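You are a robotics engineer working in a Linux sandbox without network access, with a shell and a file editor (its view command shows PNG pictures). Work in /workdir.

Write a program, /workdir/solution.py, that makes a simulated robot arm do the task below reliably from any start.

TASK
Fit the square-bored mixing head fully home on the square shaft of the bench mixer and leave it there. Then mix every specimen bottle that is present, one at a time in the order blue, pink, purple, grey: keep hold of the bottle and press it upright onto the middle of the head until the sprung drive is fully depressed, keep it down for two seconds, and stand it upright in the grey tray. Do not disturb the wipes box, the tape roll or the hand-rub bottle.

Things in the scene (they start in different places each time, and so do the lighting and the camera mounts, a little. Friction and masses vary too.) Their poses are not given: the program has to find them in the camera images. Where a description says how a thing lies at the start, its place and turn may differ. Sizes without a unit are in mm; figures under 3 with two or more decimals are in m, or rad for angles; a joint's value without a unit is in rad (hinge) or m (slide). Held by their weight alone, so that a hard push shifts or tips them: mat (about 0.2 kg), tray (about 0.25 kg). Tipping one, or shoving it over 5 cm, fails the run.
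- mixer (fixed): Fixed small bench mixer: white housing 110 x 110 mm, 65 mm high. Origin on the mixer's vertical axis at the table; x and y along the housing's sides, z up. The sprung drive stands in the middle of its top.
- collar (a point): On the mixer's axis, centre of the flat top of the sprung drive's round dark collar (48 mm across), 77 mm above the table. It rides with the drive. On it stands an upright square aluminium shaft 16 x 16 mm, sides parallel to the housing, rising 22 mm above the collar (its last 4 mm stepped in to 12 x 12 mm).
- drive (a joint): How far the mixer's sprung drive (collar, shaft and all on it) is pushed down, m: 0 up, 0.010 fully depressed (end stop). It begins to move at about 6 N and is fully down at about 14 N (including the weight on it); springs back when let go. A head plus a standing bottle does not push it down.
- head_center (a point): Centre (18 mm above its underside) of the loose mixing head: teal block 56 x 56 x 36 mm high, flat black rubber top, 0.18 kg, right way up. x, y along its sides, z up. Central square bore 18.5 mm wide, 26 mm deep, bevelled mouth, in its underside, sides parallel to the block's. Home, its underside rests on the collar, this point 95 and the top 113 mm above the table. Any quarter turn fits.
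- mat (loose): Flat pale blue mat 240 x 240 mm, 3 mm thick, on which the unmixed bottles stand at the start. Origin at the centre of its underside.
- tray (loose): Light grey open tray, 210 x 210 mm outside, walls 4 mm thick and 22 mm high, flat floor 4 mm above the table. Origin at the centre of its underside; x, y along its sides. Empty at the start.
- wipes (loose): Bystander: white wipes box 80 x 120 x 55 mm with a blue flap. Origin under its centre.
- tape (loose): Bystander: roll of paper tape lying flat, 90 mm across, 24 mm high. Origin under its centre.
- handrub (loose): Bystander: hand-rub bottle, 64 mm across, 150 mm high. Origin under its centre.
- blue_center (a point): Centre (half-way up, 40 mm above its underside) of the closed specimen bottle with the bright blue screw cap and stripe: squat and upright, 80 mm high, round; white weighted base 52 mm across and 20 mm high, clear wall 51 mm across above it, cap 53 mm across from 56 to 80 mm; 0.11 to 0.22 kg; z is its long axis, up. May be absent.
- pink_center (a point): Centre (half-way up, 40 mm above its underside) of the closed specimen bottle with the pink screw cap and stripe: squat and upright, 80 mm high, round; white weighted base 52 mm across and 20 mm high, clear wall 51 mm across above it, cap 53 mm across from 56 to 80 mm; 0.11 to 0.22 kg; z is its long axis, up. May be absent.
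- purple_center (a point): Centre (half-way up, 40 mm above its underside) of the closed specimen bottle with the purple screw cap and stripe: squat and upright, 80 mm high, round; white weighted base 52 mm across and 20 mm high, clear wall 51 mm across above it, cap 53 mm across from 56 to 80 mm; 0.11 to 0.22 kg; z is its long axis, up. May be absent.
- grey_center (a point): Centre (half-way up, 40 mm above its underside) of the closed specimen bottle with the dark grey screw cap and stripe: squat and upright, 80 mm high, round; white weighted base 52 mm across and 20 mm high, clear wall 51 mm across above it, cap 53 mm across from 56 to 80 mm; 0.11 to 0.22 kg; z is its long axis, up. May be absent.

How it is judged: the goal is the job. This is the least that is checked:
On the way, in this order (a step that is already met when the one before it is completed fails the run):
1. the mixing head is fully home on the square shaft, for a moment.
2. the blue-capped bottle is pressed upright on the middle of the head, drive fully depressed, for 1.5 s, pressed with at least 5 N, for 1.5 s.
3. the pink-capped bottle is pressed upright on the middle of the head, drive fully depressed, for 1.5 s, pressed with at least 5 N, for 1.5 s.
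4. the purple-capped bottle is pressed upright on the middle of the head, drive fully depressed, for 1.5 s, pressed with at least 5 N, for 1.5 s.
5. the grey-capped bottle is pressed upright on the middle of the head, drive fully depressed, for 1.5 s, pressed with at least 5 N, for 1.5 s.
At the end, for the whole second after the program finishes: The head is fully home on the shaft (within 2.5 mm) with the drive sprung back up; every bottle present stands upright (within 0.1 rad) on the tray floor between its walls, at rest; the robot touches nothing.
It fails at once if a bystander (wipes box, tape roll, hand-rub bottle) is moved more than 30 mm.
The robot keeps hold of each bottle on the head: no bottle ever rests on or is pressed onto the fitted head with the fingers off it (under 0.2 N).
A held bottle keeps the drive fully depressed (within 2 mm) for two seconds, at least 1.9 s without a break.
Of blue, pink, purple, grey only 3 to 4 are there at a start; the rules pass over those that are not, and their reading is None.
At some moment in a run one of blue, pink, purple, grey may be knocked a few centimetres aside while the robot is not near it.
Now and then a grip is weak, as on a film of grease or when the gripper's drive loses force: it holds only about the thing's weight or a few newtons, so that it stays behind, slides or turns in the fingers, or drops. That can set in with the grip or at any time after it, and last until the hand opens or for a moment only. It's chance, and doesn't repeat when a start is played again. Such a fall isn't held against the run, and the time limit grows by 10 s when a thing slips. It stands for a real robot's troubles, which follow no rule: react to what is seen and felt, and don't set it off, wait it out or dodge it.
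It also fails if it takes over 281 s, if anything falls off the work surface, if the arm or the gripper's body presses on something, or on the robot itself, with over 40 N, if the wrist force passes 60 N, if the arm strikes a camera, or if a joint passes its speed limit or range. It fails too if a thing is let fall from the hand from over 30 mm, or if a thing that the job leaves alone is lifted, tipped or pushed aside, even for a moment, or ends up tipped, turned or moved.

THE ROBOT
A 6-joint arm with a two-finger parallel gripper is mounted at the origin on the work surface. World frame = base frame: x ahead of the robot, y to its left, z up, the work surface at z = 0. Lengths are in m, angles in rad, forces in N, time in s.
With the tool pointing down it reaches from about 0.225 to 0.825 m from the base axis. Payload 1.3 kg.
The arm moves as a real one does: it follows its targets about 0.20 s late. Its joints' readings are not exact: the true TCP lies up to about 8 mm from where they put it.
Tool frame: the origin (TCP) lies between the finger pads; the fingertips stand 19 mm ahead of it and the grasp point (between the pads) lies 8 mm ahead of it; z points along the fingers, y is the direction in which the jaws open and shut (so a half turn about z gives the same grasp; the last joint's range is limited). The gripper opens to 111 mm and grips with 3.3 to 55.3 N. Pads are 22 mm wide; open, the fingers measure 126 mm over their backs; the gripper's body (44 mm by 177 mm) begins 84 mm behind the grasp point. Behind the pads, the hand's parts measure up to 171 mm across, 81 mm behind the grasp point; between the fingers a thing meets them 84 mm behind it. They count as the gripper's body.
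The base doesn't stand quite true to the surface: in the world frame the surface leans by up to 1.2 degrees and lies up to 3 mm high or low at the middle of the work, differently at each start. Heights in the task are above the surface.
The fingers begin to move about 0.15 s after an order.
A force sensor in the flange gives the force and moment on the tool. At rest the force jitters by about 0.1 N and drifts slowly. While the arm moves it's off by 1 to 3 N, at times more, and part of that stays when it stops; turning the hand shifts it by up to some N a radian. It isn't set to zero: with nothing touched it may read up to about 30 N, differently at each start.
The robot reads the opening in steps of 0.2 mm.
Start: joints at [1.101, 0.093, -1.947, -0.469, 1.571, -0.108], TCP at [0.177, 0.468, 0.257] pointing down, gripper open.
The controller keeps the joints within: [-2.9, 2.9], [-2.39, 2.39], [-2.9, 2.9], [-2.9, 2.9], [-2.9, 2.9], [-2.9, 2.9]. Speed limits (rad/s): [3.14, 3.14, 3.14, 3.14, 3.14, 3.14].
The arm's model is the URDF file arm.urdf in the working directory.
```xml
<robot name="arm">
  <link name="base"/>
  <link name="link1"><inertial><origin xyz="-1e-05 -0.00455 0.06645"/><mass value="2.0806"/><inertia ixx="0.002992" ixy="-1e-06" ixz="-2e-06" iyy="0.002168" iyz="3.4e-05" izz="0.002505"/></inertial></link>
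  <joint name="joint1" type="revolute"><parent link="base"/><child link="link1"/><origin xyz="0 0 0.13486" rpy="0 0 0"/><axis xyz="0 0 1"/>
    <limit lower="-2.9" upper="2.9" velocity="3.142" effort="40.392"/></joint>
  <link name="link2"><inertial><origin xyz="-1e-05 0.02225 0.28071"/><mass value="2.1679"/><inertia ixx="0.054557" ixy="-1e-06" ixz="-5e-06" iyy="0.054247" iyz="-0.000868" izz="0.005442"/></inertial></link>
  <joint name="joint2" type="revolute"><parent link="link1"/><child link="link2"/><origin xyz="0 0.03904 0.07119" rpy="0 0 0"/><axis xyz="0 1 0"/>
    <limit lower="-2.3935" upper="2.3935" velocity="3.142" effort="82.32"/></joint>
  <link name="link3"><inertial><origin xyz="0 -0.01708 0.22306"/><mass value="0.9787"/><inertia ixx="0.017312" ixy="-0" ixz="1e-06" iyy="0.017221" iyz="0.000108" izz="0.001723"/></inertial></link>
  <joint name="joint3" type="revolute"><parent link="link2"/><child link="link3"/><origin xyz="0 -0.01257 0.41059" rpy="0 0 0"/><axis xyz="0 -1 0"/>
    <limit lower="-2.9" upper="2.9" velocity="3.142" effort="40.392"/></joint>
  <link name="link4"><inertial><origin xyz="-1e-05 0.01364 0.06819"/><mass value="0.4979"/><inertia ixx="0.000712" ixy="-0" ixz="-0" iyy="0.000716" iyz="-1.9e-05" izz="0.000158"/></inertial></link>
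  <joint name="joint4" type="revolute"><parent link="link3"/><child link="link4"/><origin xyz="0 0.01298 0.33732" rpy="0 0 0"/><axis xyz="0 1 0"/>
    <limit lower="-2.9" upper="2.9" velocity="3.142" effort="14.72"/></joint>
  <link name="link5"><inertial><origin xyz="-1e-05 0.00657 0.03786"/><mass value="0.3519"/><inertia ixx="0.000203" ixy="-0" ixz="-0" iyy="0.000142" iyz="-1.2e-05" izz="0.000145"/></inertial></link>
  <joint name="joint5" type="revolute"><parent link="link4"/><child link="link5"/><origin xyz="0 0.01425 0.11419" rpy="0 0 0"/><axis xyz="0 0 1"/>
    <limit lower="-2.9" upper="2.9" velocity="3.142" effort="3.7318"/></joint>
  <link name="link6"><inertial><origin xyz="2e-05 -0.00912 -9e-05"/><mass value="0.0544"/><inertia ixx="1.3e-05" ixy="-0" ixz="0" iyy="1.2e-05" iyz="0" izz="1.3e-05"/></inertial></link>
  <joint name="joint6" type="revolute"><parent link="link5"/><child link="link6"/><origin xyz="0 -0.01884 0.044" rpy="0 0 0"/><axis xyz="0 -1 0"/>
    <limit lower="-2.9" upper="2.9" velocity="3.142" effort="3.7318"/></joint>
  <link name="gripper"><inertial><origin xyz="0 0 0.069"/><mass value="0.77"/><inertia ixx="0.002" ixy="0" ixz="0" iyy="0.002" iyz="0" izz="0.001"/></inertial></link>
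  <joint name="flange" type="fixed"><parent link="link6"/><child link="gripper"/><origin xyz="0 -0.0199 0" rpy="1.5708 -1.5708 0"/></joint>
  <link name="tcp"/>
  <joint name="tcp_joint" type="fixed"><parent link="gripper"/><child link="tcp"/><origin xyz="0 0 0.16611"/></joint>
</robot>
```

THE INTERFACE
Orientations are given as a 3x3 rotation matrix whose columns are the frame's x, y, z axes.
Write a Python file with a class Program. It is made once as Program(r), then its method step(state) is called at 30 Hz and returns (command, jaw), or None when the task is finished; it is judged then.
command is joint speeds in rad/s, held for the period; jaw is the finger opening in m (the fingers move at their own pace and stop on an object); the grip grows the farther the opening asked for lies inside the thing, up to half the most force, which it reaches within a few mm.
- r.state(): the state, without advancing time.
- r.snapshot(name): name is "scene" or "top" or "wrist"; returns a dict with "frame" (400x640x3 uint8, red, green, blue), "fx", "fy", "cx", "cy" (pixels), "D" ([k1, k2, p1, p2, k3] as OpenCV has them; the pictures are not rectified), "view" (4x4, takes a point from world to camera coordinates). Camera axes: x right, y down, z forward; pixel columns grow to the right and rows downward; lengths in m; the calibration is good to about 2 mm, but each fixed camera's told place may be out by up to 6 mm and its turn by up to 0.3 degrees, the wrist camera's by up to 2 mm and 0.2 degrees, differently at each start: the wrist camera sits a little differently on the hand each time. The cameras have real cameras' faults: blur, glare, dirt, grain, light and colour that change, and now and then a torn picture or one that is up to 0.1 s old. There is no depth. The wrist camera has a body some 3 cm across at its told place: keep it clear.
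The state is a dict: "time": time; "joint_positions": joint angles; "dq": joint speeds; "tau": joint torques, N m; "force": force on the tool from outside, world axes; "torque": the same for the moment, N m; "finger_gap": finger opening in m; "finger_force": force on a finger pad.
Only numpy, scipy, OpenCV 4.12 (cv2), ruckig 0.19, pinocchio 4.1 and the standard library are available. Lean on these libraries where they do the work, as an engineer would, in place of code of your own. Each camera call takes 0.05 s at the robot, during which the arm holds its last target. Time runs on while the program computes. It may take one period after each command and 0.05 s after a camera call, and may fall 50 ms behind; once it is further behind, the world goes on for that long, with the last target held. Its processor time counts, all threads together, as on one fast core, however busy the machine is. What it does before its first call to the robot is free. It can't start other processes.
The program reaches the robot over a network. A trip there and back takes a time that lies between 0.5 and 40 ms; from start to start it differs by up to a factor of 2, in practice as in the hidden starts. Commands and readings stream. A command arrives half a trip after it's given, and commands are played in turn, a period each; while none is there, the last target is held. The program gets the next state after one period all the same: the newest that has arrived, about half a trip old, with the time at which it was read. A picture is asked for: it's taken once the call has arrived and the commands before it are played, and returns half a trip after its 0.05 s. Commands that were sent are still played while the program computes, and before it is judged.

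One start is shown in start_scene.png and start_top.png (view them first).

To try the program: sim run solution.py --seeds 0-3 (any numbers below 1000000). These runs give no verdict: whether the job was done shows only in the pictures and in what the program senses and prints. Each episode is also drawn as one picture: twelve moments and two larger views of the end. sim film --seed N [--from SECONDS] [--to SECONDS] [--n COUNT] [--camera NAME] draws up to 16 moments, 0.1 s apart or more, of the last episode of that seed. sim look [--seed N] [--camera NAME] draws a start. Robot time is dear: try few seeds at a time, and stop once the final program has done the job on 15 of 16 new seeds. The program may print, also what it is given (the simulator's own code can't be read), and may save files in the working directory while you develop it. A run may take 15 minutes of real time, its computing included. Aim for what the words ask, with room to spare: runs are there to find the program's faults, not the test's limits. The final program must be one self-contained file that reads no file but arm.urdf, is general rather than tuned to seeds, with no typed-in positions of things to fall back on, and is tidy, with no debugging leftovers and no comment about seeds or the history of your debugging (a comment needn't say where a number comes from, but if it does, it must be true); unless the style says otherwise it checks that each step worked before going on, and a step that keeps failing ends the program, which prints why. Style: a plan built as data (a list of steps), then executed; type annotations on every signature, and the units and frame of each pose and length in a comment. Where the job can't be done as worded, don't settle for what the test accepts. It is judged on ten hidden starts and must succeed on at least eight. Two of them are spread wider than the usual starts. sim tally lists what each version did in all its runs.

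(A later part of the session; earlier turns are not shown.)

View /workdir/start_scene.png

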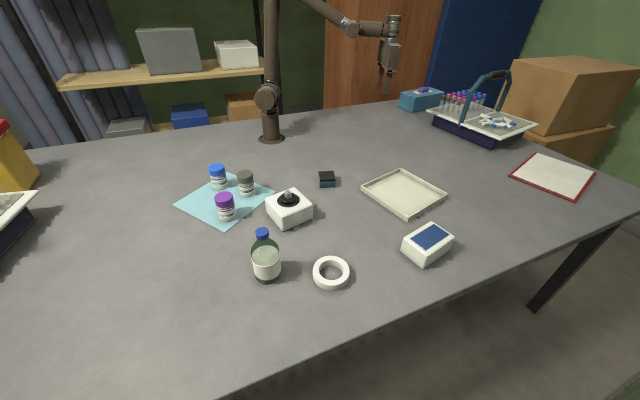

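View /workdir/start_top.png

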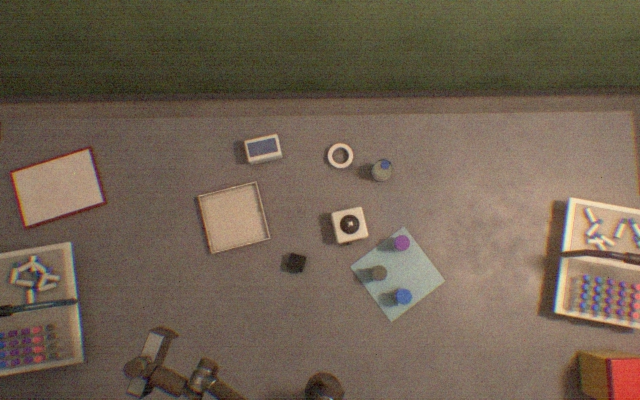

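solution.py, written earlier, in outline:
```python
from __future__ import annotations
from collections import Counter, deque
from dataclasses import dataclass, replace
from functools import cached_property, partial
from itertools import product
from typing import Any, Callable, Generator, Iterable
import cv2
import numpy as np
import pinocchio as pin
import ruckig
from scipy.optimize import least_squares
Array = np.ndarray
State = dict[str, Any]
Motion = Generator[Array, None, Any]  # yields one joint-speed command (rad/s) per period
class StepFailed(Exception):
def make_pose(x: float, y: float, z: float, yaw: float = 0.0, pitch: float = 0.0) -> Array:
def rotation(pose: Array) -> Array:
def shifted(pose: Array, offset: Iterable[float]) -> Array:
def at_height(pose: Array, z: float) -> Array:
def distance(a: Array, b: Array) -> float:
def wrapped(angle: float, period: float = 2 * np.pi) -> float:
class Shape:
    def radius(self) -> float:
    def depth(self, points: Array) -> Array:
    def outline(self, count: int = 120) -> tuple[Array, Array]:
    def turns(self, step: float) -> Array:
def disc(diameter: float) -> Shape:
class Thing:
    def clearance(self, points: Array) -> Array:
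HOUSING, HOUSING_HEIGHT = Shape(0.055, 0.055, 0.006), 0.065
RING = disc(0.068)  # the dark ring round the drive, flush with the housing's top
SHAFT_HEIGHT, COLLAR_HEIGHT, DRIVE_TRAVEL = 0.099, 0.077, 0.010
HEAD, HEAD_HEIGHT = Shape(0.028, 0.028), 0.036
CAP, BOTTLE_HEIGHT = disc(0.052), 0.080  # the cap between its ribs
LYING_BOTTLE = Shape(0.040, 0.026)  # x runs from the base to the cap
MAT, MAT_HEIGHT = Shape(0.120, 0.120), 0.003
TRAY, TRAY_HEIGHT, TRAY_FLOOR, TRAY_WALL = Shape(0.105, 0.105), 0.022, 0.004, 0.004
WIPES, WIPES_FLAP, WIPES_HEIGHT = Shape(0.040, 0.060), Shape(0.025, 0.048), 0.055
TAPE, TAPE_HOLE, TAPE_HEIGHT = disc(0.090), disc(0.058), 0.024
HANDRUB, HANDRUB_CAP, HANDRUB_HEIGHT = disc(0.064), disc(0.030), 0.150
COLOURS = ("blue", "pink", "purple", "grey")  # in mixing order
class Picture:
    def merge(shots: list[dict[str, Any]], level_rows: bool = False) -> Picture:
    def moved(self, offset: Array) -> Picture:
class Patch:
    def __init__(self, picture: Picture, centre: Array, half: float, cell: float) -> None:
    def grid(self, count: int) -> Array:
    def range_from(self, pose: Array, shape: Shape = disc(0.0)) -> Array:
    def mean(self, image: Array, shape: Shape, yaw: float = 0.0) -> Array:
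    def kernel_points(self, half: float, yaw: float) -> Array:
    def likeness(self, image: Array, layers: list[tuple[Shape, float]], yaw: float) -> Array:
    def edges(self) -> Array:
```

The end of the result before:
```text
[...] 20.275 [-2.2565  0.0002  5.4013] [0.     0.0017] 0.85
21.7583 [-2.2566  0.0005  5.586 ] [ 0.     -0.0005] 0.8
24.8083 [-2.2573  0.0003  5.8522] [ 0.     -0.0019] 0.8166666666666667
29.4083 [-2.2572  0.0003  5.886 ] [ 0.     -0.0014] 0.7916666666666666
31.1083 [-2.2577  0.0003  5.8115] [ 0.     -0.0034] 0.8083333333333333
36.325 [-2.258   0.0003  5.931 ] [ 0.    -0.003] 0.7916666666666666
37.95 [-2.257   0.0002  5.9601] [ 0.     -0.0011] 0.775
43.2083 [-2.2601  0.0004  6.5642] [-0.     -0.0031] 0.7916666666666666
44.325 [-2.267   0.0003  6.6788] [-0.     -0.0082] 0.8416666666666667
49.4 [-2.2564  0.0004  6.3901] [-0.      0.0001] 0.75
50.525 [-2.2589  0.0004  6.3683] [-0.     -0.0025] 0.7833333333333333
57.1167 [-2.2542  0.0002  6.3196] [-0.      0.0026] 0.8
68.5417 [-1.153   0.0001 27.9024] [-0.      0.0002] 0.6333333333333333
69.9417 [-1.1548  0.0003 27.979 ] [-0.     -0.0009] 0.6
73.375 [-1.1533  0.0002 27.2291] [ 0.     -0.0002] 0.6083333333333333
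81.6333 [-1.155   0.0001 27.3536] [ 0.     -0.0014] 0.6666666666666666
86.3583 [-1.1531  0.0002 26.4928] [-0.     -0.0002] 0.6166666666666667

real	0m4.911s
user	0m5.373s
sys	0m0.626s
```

```bash
cd /workdir; cat > dev/go.sh <<'E'
cd /workdir; sim run ${2:-dev/logged.py} --seeds $1 > dev/last.txt; cat dev/last.txt
python3 - <<'P'
import re,glob,os
s=open('dev/last.txt').read()
for blk in re.split(r'(?m)^(?=seed \d+:)',s):
    m=re.match(r'seed (\d+):',blk); n=re.findall(r'data/run_[0-9.]+',blk)
    if m and n:
        for f in glob.glob(f'data/seed{m[1]}.*'): os.remove(f)
        for f in glob.glob(n[-1]+'.*'): os.rename(f,f.replace(n[-1],f'data/seed{m[1]}'))
P
E
time sh dev/go.sh 0,2,3,4 || true
```

```text
seed 0: ran (164.41 s, 7.16 s of it while the program computed)
  peaks (forces smoothed over 0.04 s; joint_speed as a share of its limit): {'wrist_N': 19.04, 'joint_speed': 0.39}
  printed:
    124.8 s, mix purple: the purple bottle did not keep the drive down
    Done.
    data/run_1799223060.76
seed 2: ran (141.09 s, 6.63 s of it while the program computed)
  peaks (forces smoothed over 0.04 s; joint_speed as a share of its limit): {'wrist_N': 19.47, 'joint_speed': 0.39}
  printed:
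    Done.
    data/run_1799223036.24
seed 3: ran (219.49 s, 9.02 s of it while the program computed)
  peaks (forces smoothed over 0.04 s; joint_speed as a share of its limit): {'wrist_N': 20.15, 'joint_speed': 0.39}
  printed:
    127.9 s, mix purple: the purple bottle did not keep the drive down
    155.1 s, mix purple: the purple bottle did not keep the drive down
    182.2 s, mix purple: the purple bottle did not keep the drive down
    209.5 s, mix purple: the purple bottle did not keep the drive down
    Stopped: 'mix purple' keeps failing.
    data/run_1799223105.65
seed 4: ran (14.85 s, 10.08 s of it while the program computed)
  peaks (forces smoothed over 0.04 s; joint_speed as a share of its limit): {'wrist_N': 0.17, 'joint_speed': 0.01}
  printed:
    0.3 s, survey the bench: the top camera shows fewer than three bottles
    3.8 s, survey the bench: the top camera shows fewer than three bottles
    7.1 s, survey the bench: the top camera shows fewer than three bottles
    10.6 s, survey the bench: the top camera shows fewer than three bottles
    Stopped: 'survey the bench' keeps failing.
    data/run_1799222943.63
seed 0 drawn, picture: /workdir/pics/film_10_0.png
seed 2 drawn, picture: /workdir/pics/film_10_2.png
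seed 3 drawn, picture: /workdir/pics/film_10_3.png
seed 4 drawn, picture: /workdir/pics/film_10_4.png
4 run

real	3m12.496s
user	0m0.035s
sys	0m0.024s
```

```bash
cd /workdir; cat data/seed0.txt; echo; head -120 data/seed3.txt; head -22 data/seed2.txt
```

```bash
cd /workdir; cat > dev/ld.py <<'E'
import sys; sys.path.insert(0,'.')
from solution import *
import pickle,glob
np.set_printoptions(precision=4,suppress=True,linewidth=200)
def load(seed):
    L=pickle.load(open(f'data/seed{seed}.pkl','rb')); L['shots']=sum([pickle.load(open(f,'rb')) for f in sorted(glob.glob(f'data/seed{seed}.s[0-9]*'))],[])
    G={}
    for t,n,p in L['shots']: G.setdefault((t,n),[]).append(p)
    L['G']=G; return L
def px(v,P):
    W=np.linalg.inv(v.frame); return cv2.projectPoints(P@W[:3,:3].T+W[:3,3],np.zeros(3),np.zeros(3),v.intrinsics,v.distortion)[0][:,0]
def sheet(ims,cols=3,name='m.png',scale=1):
    ims=list(ims)+[0*ims[0]]*(-len(ims)%cols); cv2.imwrite(name,cv2.resize(np.vstack([np.hstack(ims[i:i+cols]) for i in range(0,len(ims),cols)]),None,fx=scale,fy=scale,interpolation=cv2.INTER_AREA))
def locs(seed,t0,t1):
    L=load(seed); ims=[]
    for t,n,frame,sh,g,(p,q) in L['loc']:
        if t0<=t<=t1:
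            v=replace(Picture.merge([s[2] for s in L['shots'][n-3:n]]),frame=frame); im=(255*(v.rgb/255)**.75).astype('u1')[...,::-1].copy()
            for u in px(v,p[:3]+Shape(*sh).outline(50)[0]@rotation(p)[:,:2].T): cv2.circle(im,tuple(u.round().astype(int)),1,(0,255,0))
            cv2.putText(im,f'{seed} {t:.1f} q{q:.2f}',(5,25),0,.8,(0,0,255),2); ims.append(im)
    return ims
def trace(seed,t0,t1,k=4):
    np.set_printoptions(precision=1)
    for st,pose,j,jaw,felt,meas in pickle.load(open(f'data/seed{seed}.pkl','rb'))['states'][::k]:
        if t0<st['time']<t1: print(f"{st['time']:.1f}",pose[:3]*1e3,meas[:3]*1e3,f"{meas[3]-pose[3]:.3f} {meas[4]:.3f}",felt,f"{st['finger_gap']*1e3:.1f} {st['finger_force']:.1f}")
E
python3 - <<'E'
exec(open('dev/ld.py').read())
L=load(4); sh=list(L['G'].values())[0][:5]; p=Picture.merge(sh,True)
th=survey_bench(p,lambda P:P.brightness>99); print({k:v.pose for k,v in th.items()})
P=table_patch(p,.083)
for c,pose,s in find_caps(P,P.range_from(th['mat'].pose,MAT)<.03):
    t=P.tint[P.range_from(pose)<.018].mean(0); print(c,pose,s,t[0]-t[1],t[2]-t[1],th['mat'].clearance(at_height(pose,-1)[:3]))
cv2.imwrite('m.png',np.hstack([cv2.resize(p.rgb[...,::-1],(1408,880))]).clip(0,255).astype('u1'))
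E
```

View /workdir/m.png

```text
   0.0 survey
  13.2     locate 0.034 guess [0.656 0.057 0.065 0.42 ] -> [0.6526 0.0495 0.07   0.42  ] 1.0
  13.2     locate 0.034 guess [0.656 0.057 0.065 0.42 ] -> [0.655  0.0554 0.0712 0.42  ] 1.0
  13.2     locate 0.034 guess [0.656 0.057 0.065 0.42 ] -> [0.6558 0.0553 0.0727 0.42  ] 1.0
  13.2 measure_mixer (array([0.6539, 0.0527, 0.0771, 0.4267, 0.    ]), 'top', array([-0.0021, -0.0043,  0.0121]), 'wrist', array([ 0.0008, -0.0012]), ['mixer', 'mat', 'tray', 'wipes', 'tape', 'handrub', 'head', 'blue', 'pink', 'purple'])
  13.2 pick_head
  16.2     locate 0.028 guess [ 0.5249 -0.0463  0.0481  0.7   ] -> [ 0.5281 -0.0448  0.0456  0.7429] 1.0
  16.2 grasp head [ 0.5281 -0.0448  0.0386  5.4553  0.    ] 0.056 0.036
  21.0     locate_held 0.028 guess [ 0.5283 -0.0447  0.0456 -0.8279] -> [ 0.5289 -0.0454  0.047  -0.8279] 0.68
  21.0 inspect_grip [ 0.1437 -0.      7.0038] seen [ 1.1423 -0.      8.3477] ret 0.0 gap 0.0557 f 27.6
  22.3     locate_held 0.028 guess [ 0.5286 -0.0451  0.0616 -0.8287] -> [ 0.5286 -0.0451  0.0617 -0.8287] 0.66
  22.3 inspect_grip [ 0.1437 -0.      7.0038] seen [ 1.1423 -0.      8.3477] ret 0.0 gap 0.0557 f 27.6
  22.3 fit_head
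  26.2     locate_held 0.028 guess [0.655  0.0535 0.1608 0.4268] -> [0.655  0.0535 0.1615 0.4268] 0.67
  26.2 inspect_grip [ 0.1437 -0.      7.0038] seen [ 1.1423 -0.      8.3477] ret 0.0 gap 0.0557 f 27.6
  29.3 push False [8.     0.1231 0.012  0.2   ] at [ 0.6538  0.053   0.1229  0.4264 -0.0007] felt [-0.6  0.  -0.6]
  31.8 push True [16.      0.1001  0.012   0.3   ] at [ 0.6546  0.0531  0.1078  0.4246 -0.0025] felt [-1.   1.1 15.1]
  34.3 ease at [0.6537 0.0526 0.118  0.4371 0.0102] felt [5.9 0.6 3.6]
  34.7     locate_held 0.028 guess [0.6548 0.0532 0.1265 0.4342] -> [0.6548 0.0532 0.1275 0.4342] 0.66
  34.7 inspect_grip [ 0.1437 -0.      7.0038] seen [ 1.1423 -0.      8.3477] ret 0.0 gap 0.0557 f 27.6
  34.7 release
  36.8 check_head
  37.5     locate 0.028 guess [0.6538 0.0528 0.1253 0.4309] -> [0.6529 0.0516 0.1228 2.005 ] 0.88
  37.5 pick_bottle blue
  40.3     locate 0.026 guess [0.449  0.18   0.0951 0.    ] -> [0.4526 0.1822 0.0917 0.    ] 0.89
  40.3 grasp blue [0.4526 0.1822 0.0677 0.3827 0.    ] 0.052 0.08
  45.1     locate_held 0.026 guess [0.4525 0.1825 0.0917 0.3822] -> [0.4507 0.1818 0.0908 0.3822] 0.69
  45.1 inspect_grip [-0.0378 -0.     24.002 ] seen [-1.9962 -0.     23.0932] ret 0.0 gap 0.0519 f 27.6
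  46.4     locate_held 0.026 guess [0.4504 0.1818 0.1055 0.3824] -> [0.4504 0.1818 0.1055 0.3824] 0.71
  46.4 inspect_grip [-0.0378 -0.     24.002 ] seen [-1.9962 -0.     23.0932] ret 0.0 gap 0.0519 f 27.6
  46.4 mix_bottle blue
  50.0     locate_held 0.026 guess [0.6518 0.0536 0.2291 0.0806] -> [0.6518 0.0536 0.2278 0.0806] 0.47
  50.0 inspect_grip [-0.0378 -0.     24.002 ] seen [-1.9962 -0.     23.0932] ret 0.0 gap 0.0519 f 27.6
  56.3 push True [19.5     0.1621  0.012   2.4   ] at [ 0.6548  0.053   0.1674  0.0796 -0.0071] felt [-3.9  0.  20.1]
  58.4 ease at [0.6502 0.0527 0.177  0.0795 0.0158] felt [2.4 0.3 2.9]
  59.4     locate_held 0.026 guess [0.6516 0.0527 0.2177 0.0798] -> [0.6516 0.0527 0.2173 0.0798] 0.68
  59.4 inspect_grip [-0.0378 -0.     24.002 ] seen [-1.9962 -0.     23.0932] ret 0.0 gap 0.0519 f 27.6
  59.4 store_bottle blue
  59.4 set_down [ 0.5357 -0.3935  0.0161  0.14    0.    ] -0.6335645563436992 0.014
  64.3     locate_held 0.026 guess [ 0.5346 -0.3919  0.1096 -0.6337] -> [ 0.5346 -0.3919  0.1094 -0.6337] 0.51
  64.3 inspect_grip [-0.0378 -0.     24.002 ] seen [-1.9962 -0.     23.0932] ret 0.0 gap 0.0519 f 27.6
  67.2 push True [4.5    0.0531 0.01  ] at [ 0.5366 -0.3944  0.0637 -0.6345 -0.0046] felt [0.  1.6 5.1]
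  67.3 release
  70.5     locate 0.026 guess [ 0.5365 -0.3943  0.0877 -0.6347] -> [ 0.5364 -0.3947  0.0863 -0.6347] 1.0
  70.5 pick_bottle pink
  75.1     locate 0.026 guess [0.488  0.261  0.0951 0.    ] -> [ 0.4902  0.2605  0.0892 -0.    ] 0.78
  75.1 grasp pink [0.4902 0.2605 0.0652 0.4885 0.    ] 0.052 0.08
  79.8     locate_held 0.026 guess [0.49   0.2608 0.0892 0.4881] -> [0.4896 0.2607 0.0923 0.4881] 0.73
  79.8 inspect_grip [-0.041  -0.     23.9924] seen [-0.4414 -0.     27.0653] ret 0.0 gap 0.0517 f 27.6
  81.1     locate_held 0.026 guess [0.4894 0.2605 0.1069 0.488 ] -> [0.4894 0.2605 0.1072 0.488 ] 0.66
  81.1 inspect_grip [-0.041  -0.     23.9924] seen [-0.4414 -0.     27.0653] ret 0.0 gap 0.0517 f 27.7
  81.1 mix_bottle pink
  84.9     locate_held 0.026 guess [0.6534 0.0533 0.2332 0.0804] -> [0.6534 0.0533 0.2335 0.0804] 0.61
  84.9 inspect_grip [-0.041  -0.     23.9924] seen [-0.4414 -0.     27.0653] ret 0.0 gap 0.0517 f 27.7
  91.4 push True [19.5     0.1621  0.012   2.4   ] at [ 0.6547  0.0531  0.1635  0.0799 -0.0057] felt [-4.   0.3 20.6]
  93.4 ease at [0.65   0.0528 0.1728 0.0797 0.0185] felt [1.4 0.2 2.9]
  94.4     locate_held 0.026 guess [0.6535 0.0529 0.218  0.0797] -> [0.6535 0.0529 0.2192 0.0797] 0.52
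  94.4 inspect_grip [-0.041  -0.     23.9924] seen [-0.4414 -0.     27.0653] ret 0.0 gap 0.0517 f 27.7
  94.4 store_bottle pink
  94.4 set_down [ 0.5211 -0.2905  0.0077  0.14    0.    ] -0.5085341067241931 0.014
  99.2     locate_held 0.026 guess [ 0.5211 -0.2901  0.105  -0.5091] -> [ 0.5211 -0.2901  0.1064 -0.5091] 0.62
  99.2 inspect_grip [-0.041  -0.     23.9924] seen [-0.4414 -0.     27.0653] ret 0.0 gap 0.0517 f 27.7
 101.6 push True [4.5    0.0447 0.01  ] at [ 0.5222 -0.291   0.0605 -0.5092 -0.0043] felt [-0.5  1.   4.3]
 101.7 release
 104.3     locate 0.026 guess [ 0.5223 -0.2911  0.0844 -0.5091] -> [ 0.5237 -0.2922  0.0898 -0.5091] 0.83
 104.3 pick_bottle purple
 108.5     locate 0.026 guess [0.572  0.201  0.0951 0.    ] -> [ 0.5714  0.2002  0.0907 -0.    ] 0.82
 108.5 grasp purple [0.5714 0.2002 0.0667 0.3371 0.    ] 0.052 0.08
 113.2     locate_held 0.026 guess [0.5713 0.2005 0.0907 0.3366] -> [0.5697 0.2    0.0919 0.3366] 0.62
 113.2 inspect_grip [-0.0413 -0.     23.9911] seen [-1.7877 -0.     25.1544] ret 0.0 gap 0.0517 f 27.6
 114.6     locate_held 0.026 guess [0.5695 0.1997 0.1067 0.3365] -> [0.5695 0.1997 0.1073 0.3365] 0.6
 114.6 inspect_grip [-0.0413 -0.     23.9911] seen [-1.7877 -0.     25.1544] ret 0.0 gap 0.0517 f 27.7
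 114.6 mix_bottle purple
 118.1     locate_held 0.026 guess [0.6521 0.0525 0.2312 0.0801] -> [0.6521 0.0525 0.2312 0.0801] 0.66
 118.1 inspect_grip [-0.0413 -0.     23.9911] seen [-1.7877 -0.     25.1544] ret 0.0 gap 0.0519 f 14.1
 121.9 push False [19.5     0.1621  0.012   2.4   ] at [0.6539 0.0528 0.162  0.0797 0.002 ] felt [ 0.6 -1.3  9.8]
 123.8 ease at [0.6508 0.0527 0.1704 0.0725 0.0183] felt [ 2.4 -0.5  3. ]
 124.8     locate_held 0.026 guess [0.6528 0.0526 0.2144 0.08  ] -> [0.6528 0.0526 0.218  0.08  ] 0.57
 124.8 inspect_grip [-0.0413 -0.     23.9911] seen [-1.7877 -0.     25.1544] ret 0.0 gap 0.0517 f 27.7
 124.8 recover
 124.8 set_down [ 0.5714  0.2002  0.0107 -0.      0.    ] 0.33705941370044523 0.008
 128.7     locate_held 0.026 guess [0.5698 0.2001 0.1001 0.3368] -> [0.5698 0.2001 0.1037 0.3368] 0.67
 128.7 inspect_grip [-0.0413 -0.     23.9911] seen [-1.7877 -0.     25.1544] ret 0.0 gap 0.0517 f 27.7
 130.6 push True [4.5    0.0537 0.01  ] at [ 0.5725  0.201   0.0626  0.3491 -0.0049] felt [-1.5 -1.6  3.9]
 130.7 release
 132.7 pick_bottle purple
 134.2     locate 0.026 guess [0.5726 0.2011 0.0866 0.3407] -> [0.5729 0.2006 0.0906 0.3407] 0.85
 134.2 grasp purple [0.5729 0.2006 0.0666 0.3368 0.    ] 0.052 0.08
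 139.0     locate_held 0.026 guess [0.5728 0.2009 0.0906 0.3363] -> [0.5711 0.2003 0.0924 0.3363] 0.68
 139.0 inspect_grip [-0.0401 -0.     23.9865] seen [-1.8268 -0.     25.7798] ret 0.0 gap 0.0517 f 27.6
 140.3     locate_held 0.026 guess [0.5708 0.2001 0.107  0.3361] -> [0.5708 0.2001 0.1065 0.3361] 0.62
 140.3 inspect_grip [-0.0401 -0.     23.9865] seen [-1.8268 -0.     25.7798] ret 0.0 gap 0.0517 f 27.7
 140.3 mix_bottle purple
 143.8     locate_held 0.026 guess [0.6521 0.0523 0.2318 0.0801] -> [0.6521 0.0523 0.2315 0.0801] 0.59
 143.8 inspect_grip [-0.0401 -0.     23.9865] seen [-1.8268 -0.     25.7798] ret 0.0 gap 0.0517 f 27.7
 150.1 push True [19.5     0.1621  0.012   2.4   ] at [ 0.6545  0.053   0.1653  0.0797 -0.0026] felt [-3.  -0.7 20.3]
 152.2 ease at [0.6507 0.0527 0.175  0.0795 0.0173] felt [ 2.4 -0.8  3. ]
 153.1     locate_held 0.026 guess [0.6525 0.0527 0.219  0.0798] -> [0.6525 0.0527 0.2188 0.0798] 0.66
 153.1 inspect_grip [-0.0401 -0.     23.9865] seen [-1.8268 -0.     25.7798] ret 0.0 gap 0.0517 f 27.7
 153.1 store_bottle purple
 153.1 set_down [ 0.4182 -0.305   0.0044  0.14    0.    ] -0.6302019488549568 0.014
 158.2     locate_held 0.026 guess [ 0.4171 -0.3037  0.1005 -0.6307] -> [ 0.4171 -0.3037  0.1009 -0.6307] 0.59
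 158.2 inspect_grip [-0.0401 -0.     23.9865] seen [-1.8268 -0.     25.7798] ret 0.0 gap 0.0517 f 27.6
 160.2 push True [4.5    0.0414 0.01  ] at [ 0.419  -0.3056  0.0615 -0.6352 -0.0038] felt [-0.5  0.7  5.1]
 160.2 release
 162.8     locate 0.026 guess [ 0.4191 -0.3058  0.0854 -0.6387] -> [ 0.4194 -0.3067  0.0879 -0.6387] 0.88

   0.0 survey
  12.7     locate 0.034 guess [0.548 0.099 0.065 1.47 ] -> [0.549  0.1006 0.065  1.47  ] 1.0
  12.7     locate 0.034 guess [0.548 0.099 0.065 1.47 ] -> [0.5518 0.1036 0.0664 1.47  ] 1.0
  12.7     locate 0.034 guess [0.548 0.099 0.065 1.47 ] -> [0.5518 0.103  0.0692 1.47  ] 1.0
  12.7 measure_mixer (array([0.5504, 0.1022, 0.0699, 1.491 , 0.    ]), 'top', array([0.0024, 0.0032, 0.0049]), 'wrist', array([ 0.0013, -0.0002]), ['mixer', 'mat', 'tray', 'wipes', 'tape', 'handrub', 'head', 'blue', 'pink', 'purple', 'grey'])
  12.7 pick_head
  16.3     locate 0.028 guess [ 0.4994 -0.0508  0.0409  0.63  ] -> [ 0.5022 -0.0515  0.0352  0.6606] 1.0
  16.3 grasp head [ 0.5022 -0.0515  0.0282  5.373   0.    ] 0.056 0.036
  21.9     locate_held 0.028 guess [ 0.5025 -0.0509  0.0353 -0.9116] -> [ 0.5034 -0.0521  0.0404 -0.9116] 0.74
  21.9 inspect_grip [-0.0682  0.      7.1149] seen [ 1.4403 -0.     12.2455] ret 0.0 gap 0.0557 f 27.6
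  23.4     locate_held 0.028 guess [ 0.5028 -0.0529  0.0551 -0.9115] -> [ 0.5028 -0.0529  0.0551 -0.9115] 0.67
  23.4 inspect_grip [-0.0682  0.      7.1149] seen [ 1.4403 -0.     12.2455] ret 0.0 gap 0.0557 f 27.6
  23.4 fit_head
  27.0     locate_held 0.028 guess [ 0.5522  0.1018  0.1572 -0.0806] -> [ 0.5522  0.1018  0.1569 -0.0806] 0.72
  27.0 inspect_grip [-0.0682  0.      7.1149] seen [ 1.4403 -0.     12.2455] ret 0.0 gap 0.0557 f 27.6
  30.1 push False [8.     0.1158 0.012  0.2   ] at [ 0.5503  0.1019  0.1155 -0.0811  0.0009] felt [-0.1  0.3  0.8]
  32.5 push False [16.      0.0928  0.012   0.3   ] at [ 0.5503  0.102   0.0928 -0.0774  0.0021] felt [-2.1 -0.  11.4]
  35.0 ease at [ 0.5478  0.1016  0.1021 -0.0822  0.0149] felt [ 4.9  1.5 -1.2]
  35.4     locate_held 0.028 guess [ 0.5515  0.1012  0.116  -0.0815] -> [ 0.5515  0.1012  0.1197 -0.0815] 0.73
  35.4 inspect_grip [-0.0682  0.      7.1149] seen [ 1.4403 -0.     12.2455] ret 0.0 gap 0.0557 f 27.6
  35.4 release
  37.6 check_head
  38.2     locate 0.028 guess [ 0.5502  0.1019  0.1096 -0.0801] -> [ 0.5503  0.1013  0.1158 -0.0811] 0.88
  38.2 pick_bottle blue
  42.2     locate 0.026 guess [ 0.446  -0.198   0.0879  0.    ] -> [ 0.4465 -0.1976  0.0754  0.    ] 0.9
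  42.2 grasp blue [ 0.4465 -0.1976  0.0514 -0.4166  0.    ] 0.052 0.08
  47.1     locate_held 0.026 guess [ 0.4464 -0.1979  0.0754 -0.4177] -> [ 0.4465 -0.198   0.0805 -0.4177] 0.57
  47.1 inspect_grip [ 0.0135  0.     24.1337] seen [ 0.1263  0.     29.2367] ret 0.0 gap 0.0517 f 27.6
  48.4     locate_held 0.026 guess [ 0.4463 -0.1976  0.0952 -0.4177] -> [ 0.4463 -0.1976  0.0953 -0.4177] 0.61
  48.4 inspect_grip [ 0.0135  0.     24.1337] seen [ 0.1263  0.     29.2367] ret 0.0 gap 0.0517 f 27.7
  48.4 mix_bottle blue
  52.0     locate_held 0.026 guess [0.5505 0.1016 0.228  0.1815] -> [0.5505 0.1016 0.2279 0.1815] 0.71
  52.0 inspect_grip [ 0.0135  0.     24.1337] seen [ 0.1263  0.     29.2367] ret 0.0 gap 0.0517 f 27.7
  58.4 push True [19.5     0.1548  0.012   2.4   ] at [ 0.5509  0.1019  0.1556  0.1823 -0.0056] felt [-2.9  0.2 20. ]
  60.6 ease at [0.5468 0.1012 0.1652 0.1836 0.0145] felt [1.6 0.  2.8]
  61.6     locate_held 0.026 guess [0.5502 0.1019 0.2112 0.1823] -> [0.5502 0.1019 0.2114 0.1823] 0.69
  61.6 inspect_grip [ 0.0135  0.     24.1337] seen [ 0.1263  0.     29.2367] ret 0.0 gap 0.0517 f 27.7
  61.6 store_bottle blue
  61.6 set_down [0.5293 0.4193 0.0089 1.33   0.    ] 0.6700392537659651 0.014
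  66.2     locate_held 0.026 guess [0.5298 0.4191 0.1083 0.6688] -> [0.5298 0.4191 0.108  0.6688] 0.68
  66.2 inspect_grip [ 0.0135  0.     24.1337] seen [ 0.1263  0.     29.2367] ret 0.0 gap 0.0517 f 27.7
  68.9 push True [4.5    0.0458 0.01  ] at [ 0.5305  0.4197  0.0592  0.658  -0.0043] felt [-0.8 -1.3  4.1]
  69.0 release
  71.7     locate 0.026 guess [0.5305 0.4196 0.0833 0.6652] -> [0.5312 0.421  0.0878 0.6652] 0.94
  71.7 pick_bottle pink
  77.2     locate 0.026 guess [ 0.572  -0.168   0.0879  0.    ] -> [ 0.5737 -0.1694  0.0838 -0.    ] 0.84
  77.2 grasp pink [ 0.5737 -0.1694  0.0598  0.8129  0.    ] 0.052 0.08
  81.9     locate_held 0.026 guess [ 0.5735 -0.1695  0.0836  0.8112] -> [ 0.5738 -0.1693  0.0848  0.8112] 0.65
  81.9 inspect_grip [ 0.2924  0.     24.1785] seen [ 0.6152 -0.     25.4006] ret 0.0 gap 0.0517 f 28.3
  83.2     locate_held 0.026 guess [ 0.5736 -0.1693  0.0997  0.8116] -> [ 0.5736 -0.1693  0.0997  0.8116] 0.59
  83.2 inspect_grip [ 0.2924  0.     24.1785] seen [ 0.6152 -0.     25.4006] ret 0.0 gap 0.0517 f 28.3
  83.2 mix_bottle pink
  86.5     locate_held 0.026 guess [0.5509 0.1019 0.2242 0.7321] -> [0.5509 0.1019 0.2249 0.7321] 0.68
  86.5 inspect_grip [ 0.2924  0.     24.1785] seen [ 0.6152 -0.     25.4006] ret 0.0 gap 0.0517 f 28.3
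  92.8 push True [19.5     0.1548  0.012   2.4   ] at [ 0.5508  0.1022  0.1569  0.7328 -0.0051] felt [-3.4 -0.1 20.5]
  95.3 ease at [0.5458 0.1007 0.1664 0.7357 0.0143] felt [2.8 0.5 2.9]
  96.2     locate_held 0.026 guess [0.5495 0.1023 0.2092 0.7326] -> [0.5495 0.1023 0.2132 0.7326] 0.42
  96.2 inspect_grip [ 0.2913  0.     28.1958] seen [ 0.6141 -0.     29.4179] ret 0.0040173082913058135 gap 0.0517 f 27.7
  96.2 store_bottle pink
  96.2 set_down [0.4283 0.4441 0.0033 1.33   0.    ] 0.8036041583624096 0.014
 101.2     locate_held 0.026 guess [0.4288 0.4442 0.0986 0.8026] -> [0.4288 0.4442 0.0976 0.8026] 0.43
 101.2 inspect_grip [ 0.2913  0.     28.1958] seen [ 0.6141 -0.     29.4179] ret 0.0 gap 0.0517 f 27.7
 103.0 push True [4.5    0.0361 0.01  ] at [ 0.4288  0.4444  0.058   0.788  -0.0032] felt [-0.8  0.1  4.2]
 103.0 release
 105.7     locate 0.026 guess [0.4293 0.4447 0.0862 0.7975] -> [0.4341 0.447  0.0992 0.7975] 0.65
 105.7 pick_bottle purple
 110.9     locate 0.026 guess [ 0.464  -0.312   0.0879  0.    ] -> [ 0.4655 -0.3126  0.0746 -0.    ] 0.8
 110.9 grasp purple [ 0.4655 -0.3126  0.0506 -0.5913  0.    ] 0.052 0.08
 115.7     locate_held 0.026 guess [ 0.4653 -0.3128  0.0746 -0.5925] -> [ 0.4658 -0.3132  0.0807 -0.5925] 0.53
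 115.7 inspect_grip [ 0.0109  0.     24.1611] seen [ 0.6197  0.     30.3249] ret 0.0 gap 0.0517 f 27.6
 117.1     locate_held 0.026 guess [ 0.4657 -0.3129  0.0955 -0.5925] -> [ 0.4657 -0.3129  0.0954 -0.5925] 0.57
 117.1 inspect_grip [ 0.0109  0.     24.1611] seen [ 0.6197  0.     30.3249] ret 0.0 gap 0.0517 f 27.6
 117.1 mix_bottle purple
 121.0     locate_held 0.026 guess [0.5519 0.1017 0.2299 0.1814] -> [0.5519 0.1017 0.2303 0.1814] 0.56
 121.0 inspect_grip [ 0.0109  0.     24.1611] seen [ 0.6197  0.     30.3249] ret 0.0 gap 0.0517 f 27.7
 124.8 push False [19.5     0.1548  0.012   2.4   ] at [ 0.5508  0.1018  0.1547  0.1826 -0.0001] felt [-0.2 -0.1  9.8]
 126.9 ease at [0.5476 0.1012 0.1635 0.1853 0.0153] felt [1.7 0.1 2.7]
 127.9     locate_held 0.026 guess [0.5515 0.1021 0.2109 0.1826] -> [0.5515 0.1021 0.2112 0.1826] 0.62
 127.9 inspect_grip [ 0.0109  0.     24.1611] seen [ 0.6197  0.     30.3249] ret 0.0 gap 0.0517 f 27.7
 127.9 recover
 127.9 set_down [ 0.4655 -0.3126 -0.0054 -0.      0.    ] -0.5912889802029342 0.008
 132.8     locate_held 0.026 guess [ 0.466  -0.3132  0.0889 -0.5928] -> [ 0.466  -0.3132  0.0886 -0.5928] 0.64
 132.8 inspect_grip [ 0.0109  0.     24.1611] seen [ 0.6197  0.     30.3249] ret 0.0 gap 0.0517 f 27.7
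 134.3 push True [4.5    0.0374 0.01  ] at [ 0.4661 -0.3135  0.0504 -0.5926 -0.0038] felt [-1.1  0.2  4.4]
 134.3 release
 136.3 pick_bottle purple
 138.0     locate 0.026 guess [ 0.4663 -0.3136  0.0746 -0.5925] -> [ 0.4664 -0.3134  0.0746 -0.5925] 0.83
 138.0 grasp purple [ 0.4664 -0.3134  0.0506 -0.5917  0.    ] 0.052 0.08
 142.8     locate_held 0.026 guess [ 0.4663 -0.3136  0.0747 -0.5927] -> [ 0.4669 -0.314   0.0808 -0.5927] 0.57
 142.8 inspect_grip [ 0.0094  0.     24.1625] seen [ 0.7361 -0.     30.3326] ret 0.0 gap 0.0517 f 27.6
 144.2     locate_held 0.026 guess [ 0.4668 -0.3138  0.0956 -0.5927] -> [ 0.4668 -0.3138  0.0957 -0.5927] 0.6
 144.2 inspect_grip [ 0.0094  0.     24.1625] seen [ 0.7361 -0.     30.3326] ret 0.0 gap 0.0517 f 27.7
 144.2 mix_bottle purple
 148.2     locate_held 0.026 guess [0.5514 0.1017 0.2291 0.1818] -> [0.5514 0.1017 0.2298 0.1818] 0.62
 148.2 inspect_grip [ 0.0094  0.     24.1625] seen [ 0.7361 -0.     30.3326] ret 0.0 gap 0.0517 f 27.7
 152.0 push False [19.5     0.1548  0.012   2.4   ] at [0.5506 0.1018 0.1547 0.1817 0.0011] felt [-0.1  0.8 11. ]
 154.2 ease at [0.5474 0.1012 0.1647 0.1839 0.016 ] felt [ 1.1 -0.2  3. ]
 155.1     locate_held 0.026 guess [0.5518 0.1021 0.2121 0.1827] -> [0.5518 0.1021 0.2127 0.1827] 0.62
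 155.1 inspect_grip [ 0.0094  0.     24.1625] seen [ 0.7361 -0.     30.3326] ret 0.0 gap 0.0517 f 27.7
 155.1 recover
 155.1 set_down [ 0.4664 -0.3134 -0.0054 -0.5925  0.    ] -0.5916999836881512 0.008
 160.1     locate_held 0.026 guess [ 0.467  -0.3142  0.0889 -0.593 ] -> [ 0.467  -0.3142  0.0892 -0.593 ] 0.64
 160.1 inspect_grip [ 0.0094  0.     24.1625] seen [ 0.7361 -0.     30.3326] ret 0.0 gap 0.0517 f 27.6
 161.5 push True [4.5    0.0375 0.01  ] at [ 0.467  -0.3143  0.0505 -0.5927 -0.0037] felt [-1.2  0.7  4.5]
 161.6 release
 163.6 pick_bottle purple
 165.2     locate 0.026 guess [ 0.4673 -0.3145  0.0746 -0.5927] -> [ 0.4673 -0.3143  0.0744 -0.5927] 0.77
 165.2 grasp purple [ 0.4673 -0.3143  0.0504 -0.5921  0.    ] 0.052 0.08
 170.1     locate_held 0.026 guess [ 0.4672 -0.3145  0.0744 -0.5932] -> [ 0.4679 -0.3149  0.0809 -0.5932] 0.61
 170.1 inspect_grip [ 0.0056  0.     24.1555] seen [ 0.7844 -0.     30.6437] ret 0.0 gap 0.0517 f 27.6
 171.5     locate_held 0.026 guess [ 0.4677 -0.3147  0.0956 -0.593 ] -> [ 0.4677 -0.3147  0.0956 -0.593 ] 0.62
 171.5 inspect_grip [ 0.0056  0.     24.1555] seen [ 0.7844 -0.     30.6437] ret 0.0 gap 0.0517 f 27.7
 171.5 mix_bottle purple
 175.4     locate_held 0.026 guess [0.5515 0.1016 0.2294 0.1814] -> [0.5515 0.1016 0.2298 0.1814] 0.6
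 175.4 inspect_grip [ 0.0056  0.     24.1555] seen [ 0.7844 -0.     30.6437] ret 0.0 gap 0.0517 f 27.7
 179.2 push False [19.5     0.1548  0.012   2.4   ] at [0.5508 0.1018 0.1546 0.1813 0.0003] felt [ 0.6  0.9 10.6]
 181.3 ease at [0.5476 0.1012 0.1634 0.1853 0.0168] felt [2.1 0.6 3. ]
 182.2     locate_held 0.026 guess [0.5521 0.1022 0.2114 0.1825] -> [0.5521 0.1022 0.2119 0.1825] 0.58
 182.2 inspect_grip [ 0.0056  0.     24.1555] seen [ 0.7844 -0.     30.6437] ret 0.0 gap 0.0517 f 27.7
 182.2 recover
   0.0 survey
  13.7     locate 0.034 guess [ 0.674 -0.105  0.065  1.47 ] -> [ 0.6693 -0.1099  0.0671  1.47  ] 1.0
  13.7     locate 0.034 guess [ 0.674 -0.105  0.065  1.47 ] -> [ 0.6717 -0.1057  0.0683  1.47  ] 1.0
  13.7     locate 0.034 guess [ 0.674 -0.105  0.065  1.47 ] -> [ 0.6719 -0.1059  0.0694  1.47  ] 1.0
  13.7 measure_mixer (array([ 0.6706, -0.1076,  0.0709,  1.4892,  0.    ]), 'top', array([-0.0034, -0.0026,  0.0059]), 'wrist', array([ 0.0006, -0.0014]), ['mixer', 'mat', 'tray', 'wipes', 'tape', 'handrub', 'head', 'blue', 'purple', 'grey'])
  13.7 pick_head
  16.4     locate 0.028 guess [0.5896 0.0124 0.0419 0.84  ] -> [0.5931 0.012  0.0426 2.4162] 0.98
  16.4 grasp head [0.5931 0.012  0.0356 5.5578 0.    ] 0.056 0.036
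  21.1     locate_held 0.028 guess [ 0.5929  0.0118  0.0426 -0.7247] -> [ 0.5936  0.0111  0.0447 -0.7247] 0.68
  21.1 inspect_grip [-0.2654  0.      6.9812] seen [0.7306 0.     9.0516] ret 0.0 gap 0.0559 f 27.5
  22.6     locate_held 0.028 guess [ 0.5933  0.0104  0.0593 -0.726 ] -> [ 0.5933  0.0104  0.0594 -0.726 ] 0.62
  22.6 inspect_grip [-0.2654  0.      6.9812] seen [0.7306 0.     9.0516] ret 0.0 gap 0.0559 f 27.5
  22.6 fit_head
  26.5     locate_held 0.028 guess [ 0.6716 -0.1083  0.155  -0.081 ] -> [ 0.6716 -0.1083  0.1556 -0.081 ] 0.61
  26.5 inspect_grip [-0.2654  0.      6.9812] seen [0.7306 0.     9.0516] ret 0.0 gap 0.0559 f 27.5
  29.6 push False [8.     0.1169 0.012  0.2   ] at [ 0.6706 -0.1084  0.1166 -0.0817  0.0014] felt [1.  0.1 1.9]
  32.0 push True [16.      0.0939  0.012   0.3   ] at [ 0.6707 -0.1082  0.102  -0.0827  0.0024] felt [-0.2  1.9 14.7]
  34.5 ease at [ 0.6707 -0.1084  0.1123 -0.0816  0.0153] felt [ 8.3 -1.3  2. ]
  34.9     locate_held 0.028 guess [ 0.6717 -0.1085  0.1214 -0.0814] -> [ 0.6717 -0.1085  0.122  -0.0814] 0.48
  34.9 inspect_grip [-0.2654  0.      6.9812] seen [0.7306 0.     9.0516] ret 0.0 gap 0.0559 f 27.5
  34.9 release
  37.0 check_head
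```

```text
{'mixer': array([0.617, 0.12 , 0.065, 1.47 , 0.   ]), 'mat': array([ 0.236, -0.264,  0.003,  0.98 ,  0.   ]), 'tray': array([ 0.59 , -0.327,  0.022,  1.33 ,  0.   ]), 'wipes': array([0.785, 0.177, 0.055, 0.07 , 0.   ]), 'tape': array([ 0.782, -0.081,  0.024,  0.   ,  0.   ]), 'handrub': array([ 0.788, -0.237,  0.15 ,  0.   ,  0.   ]), 'head': array([0.419, 0.021, 0.036, 1.33 , 0.   ])}
```

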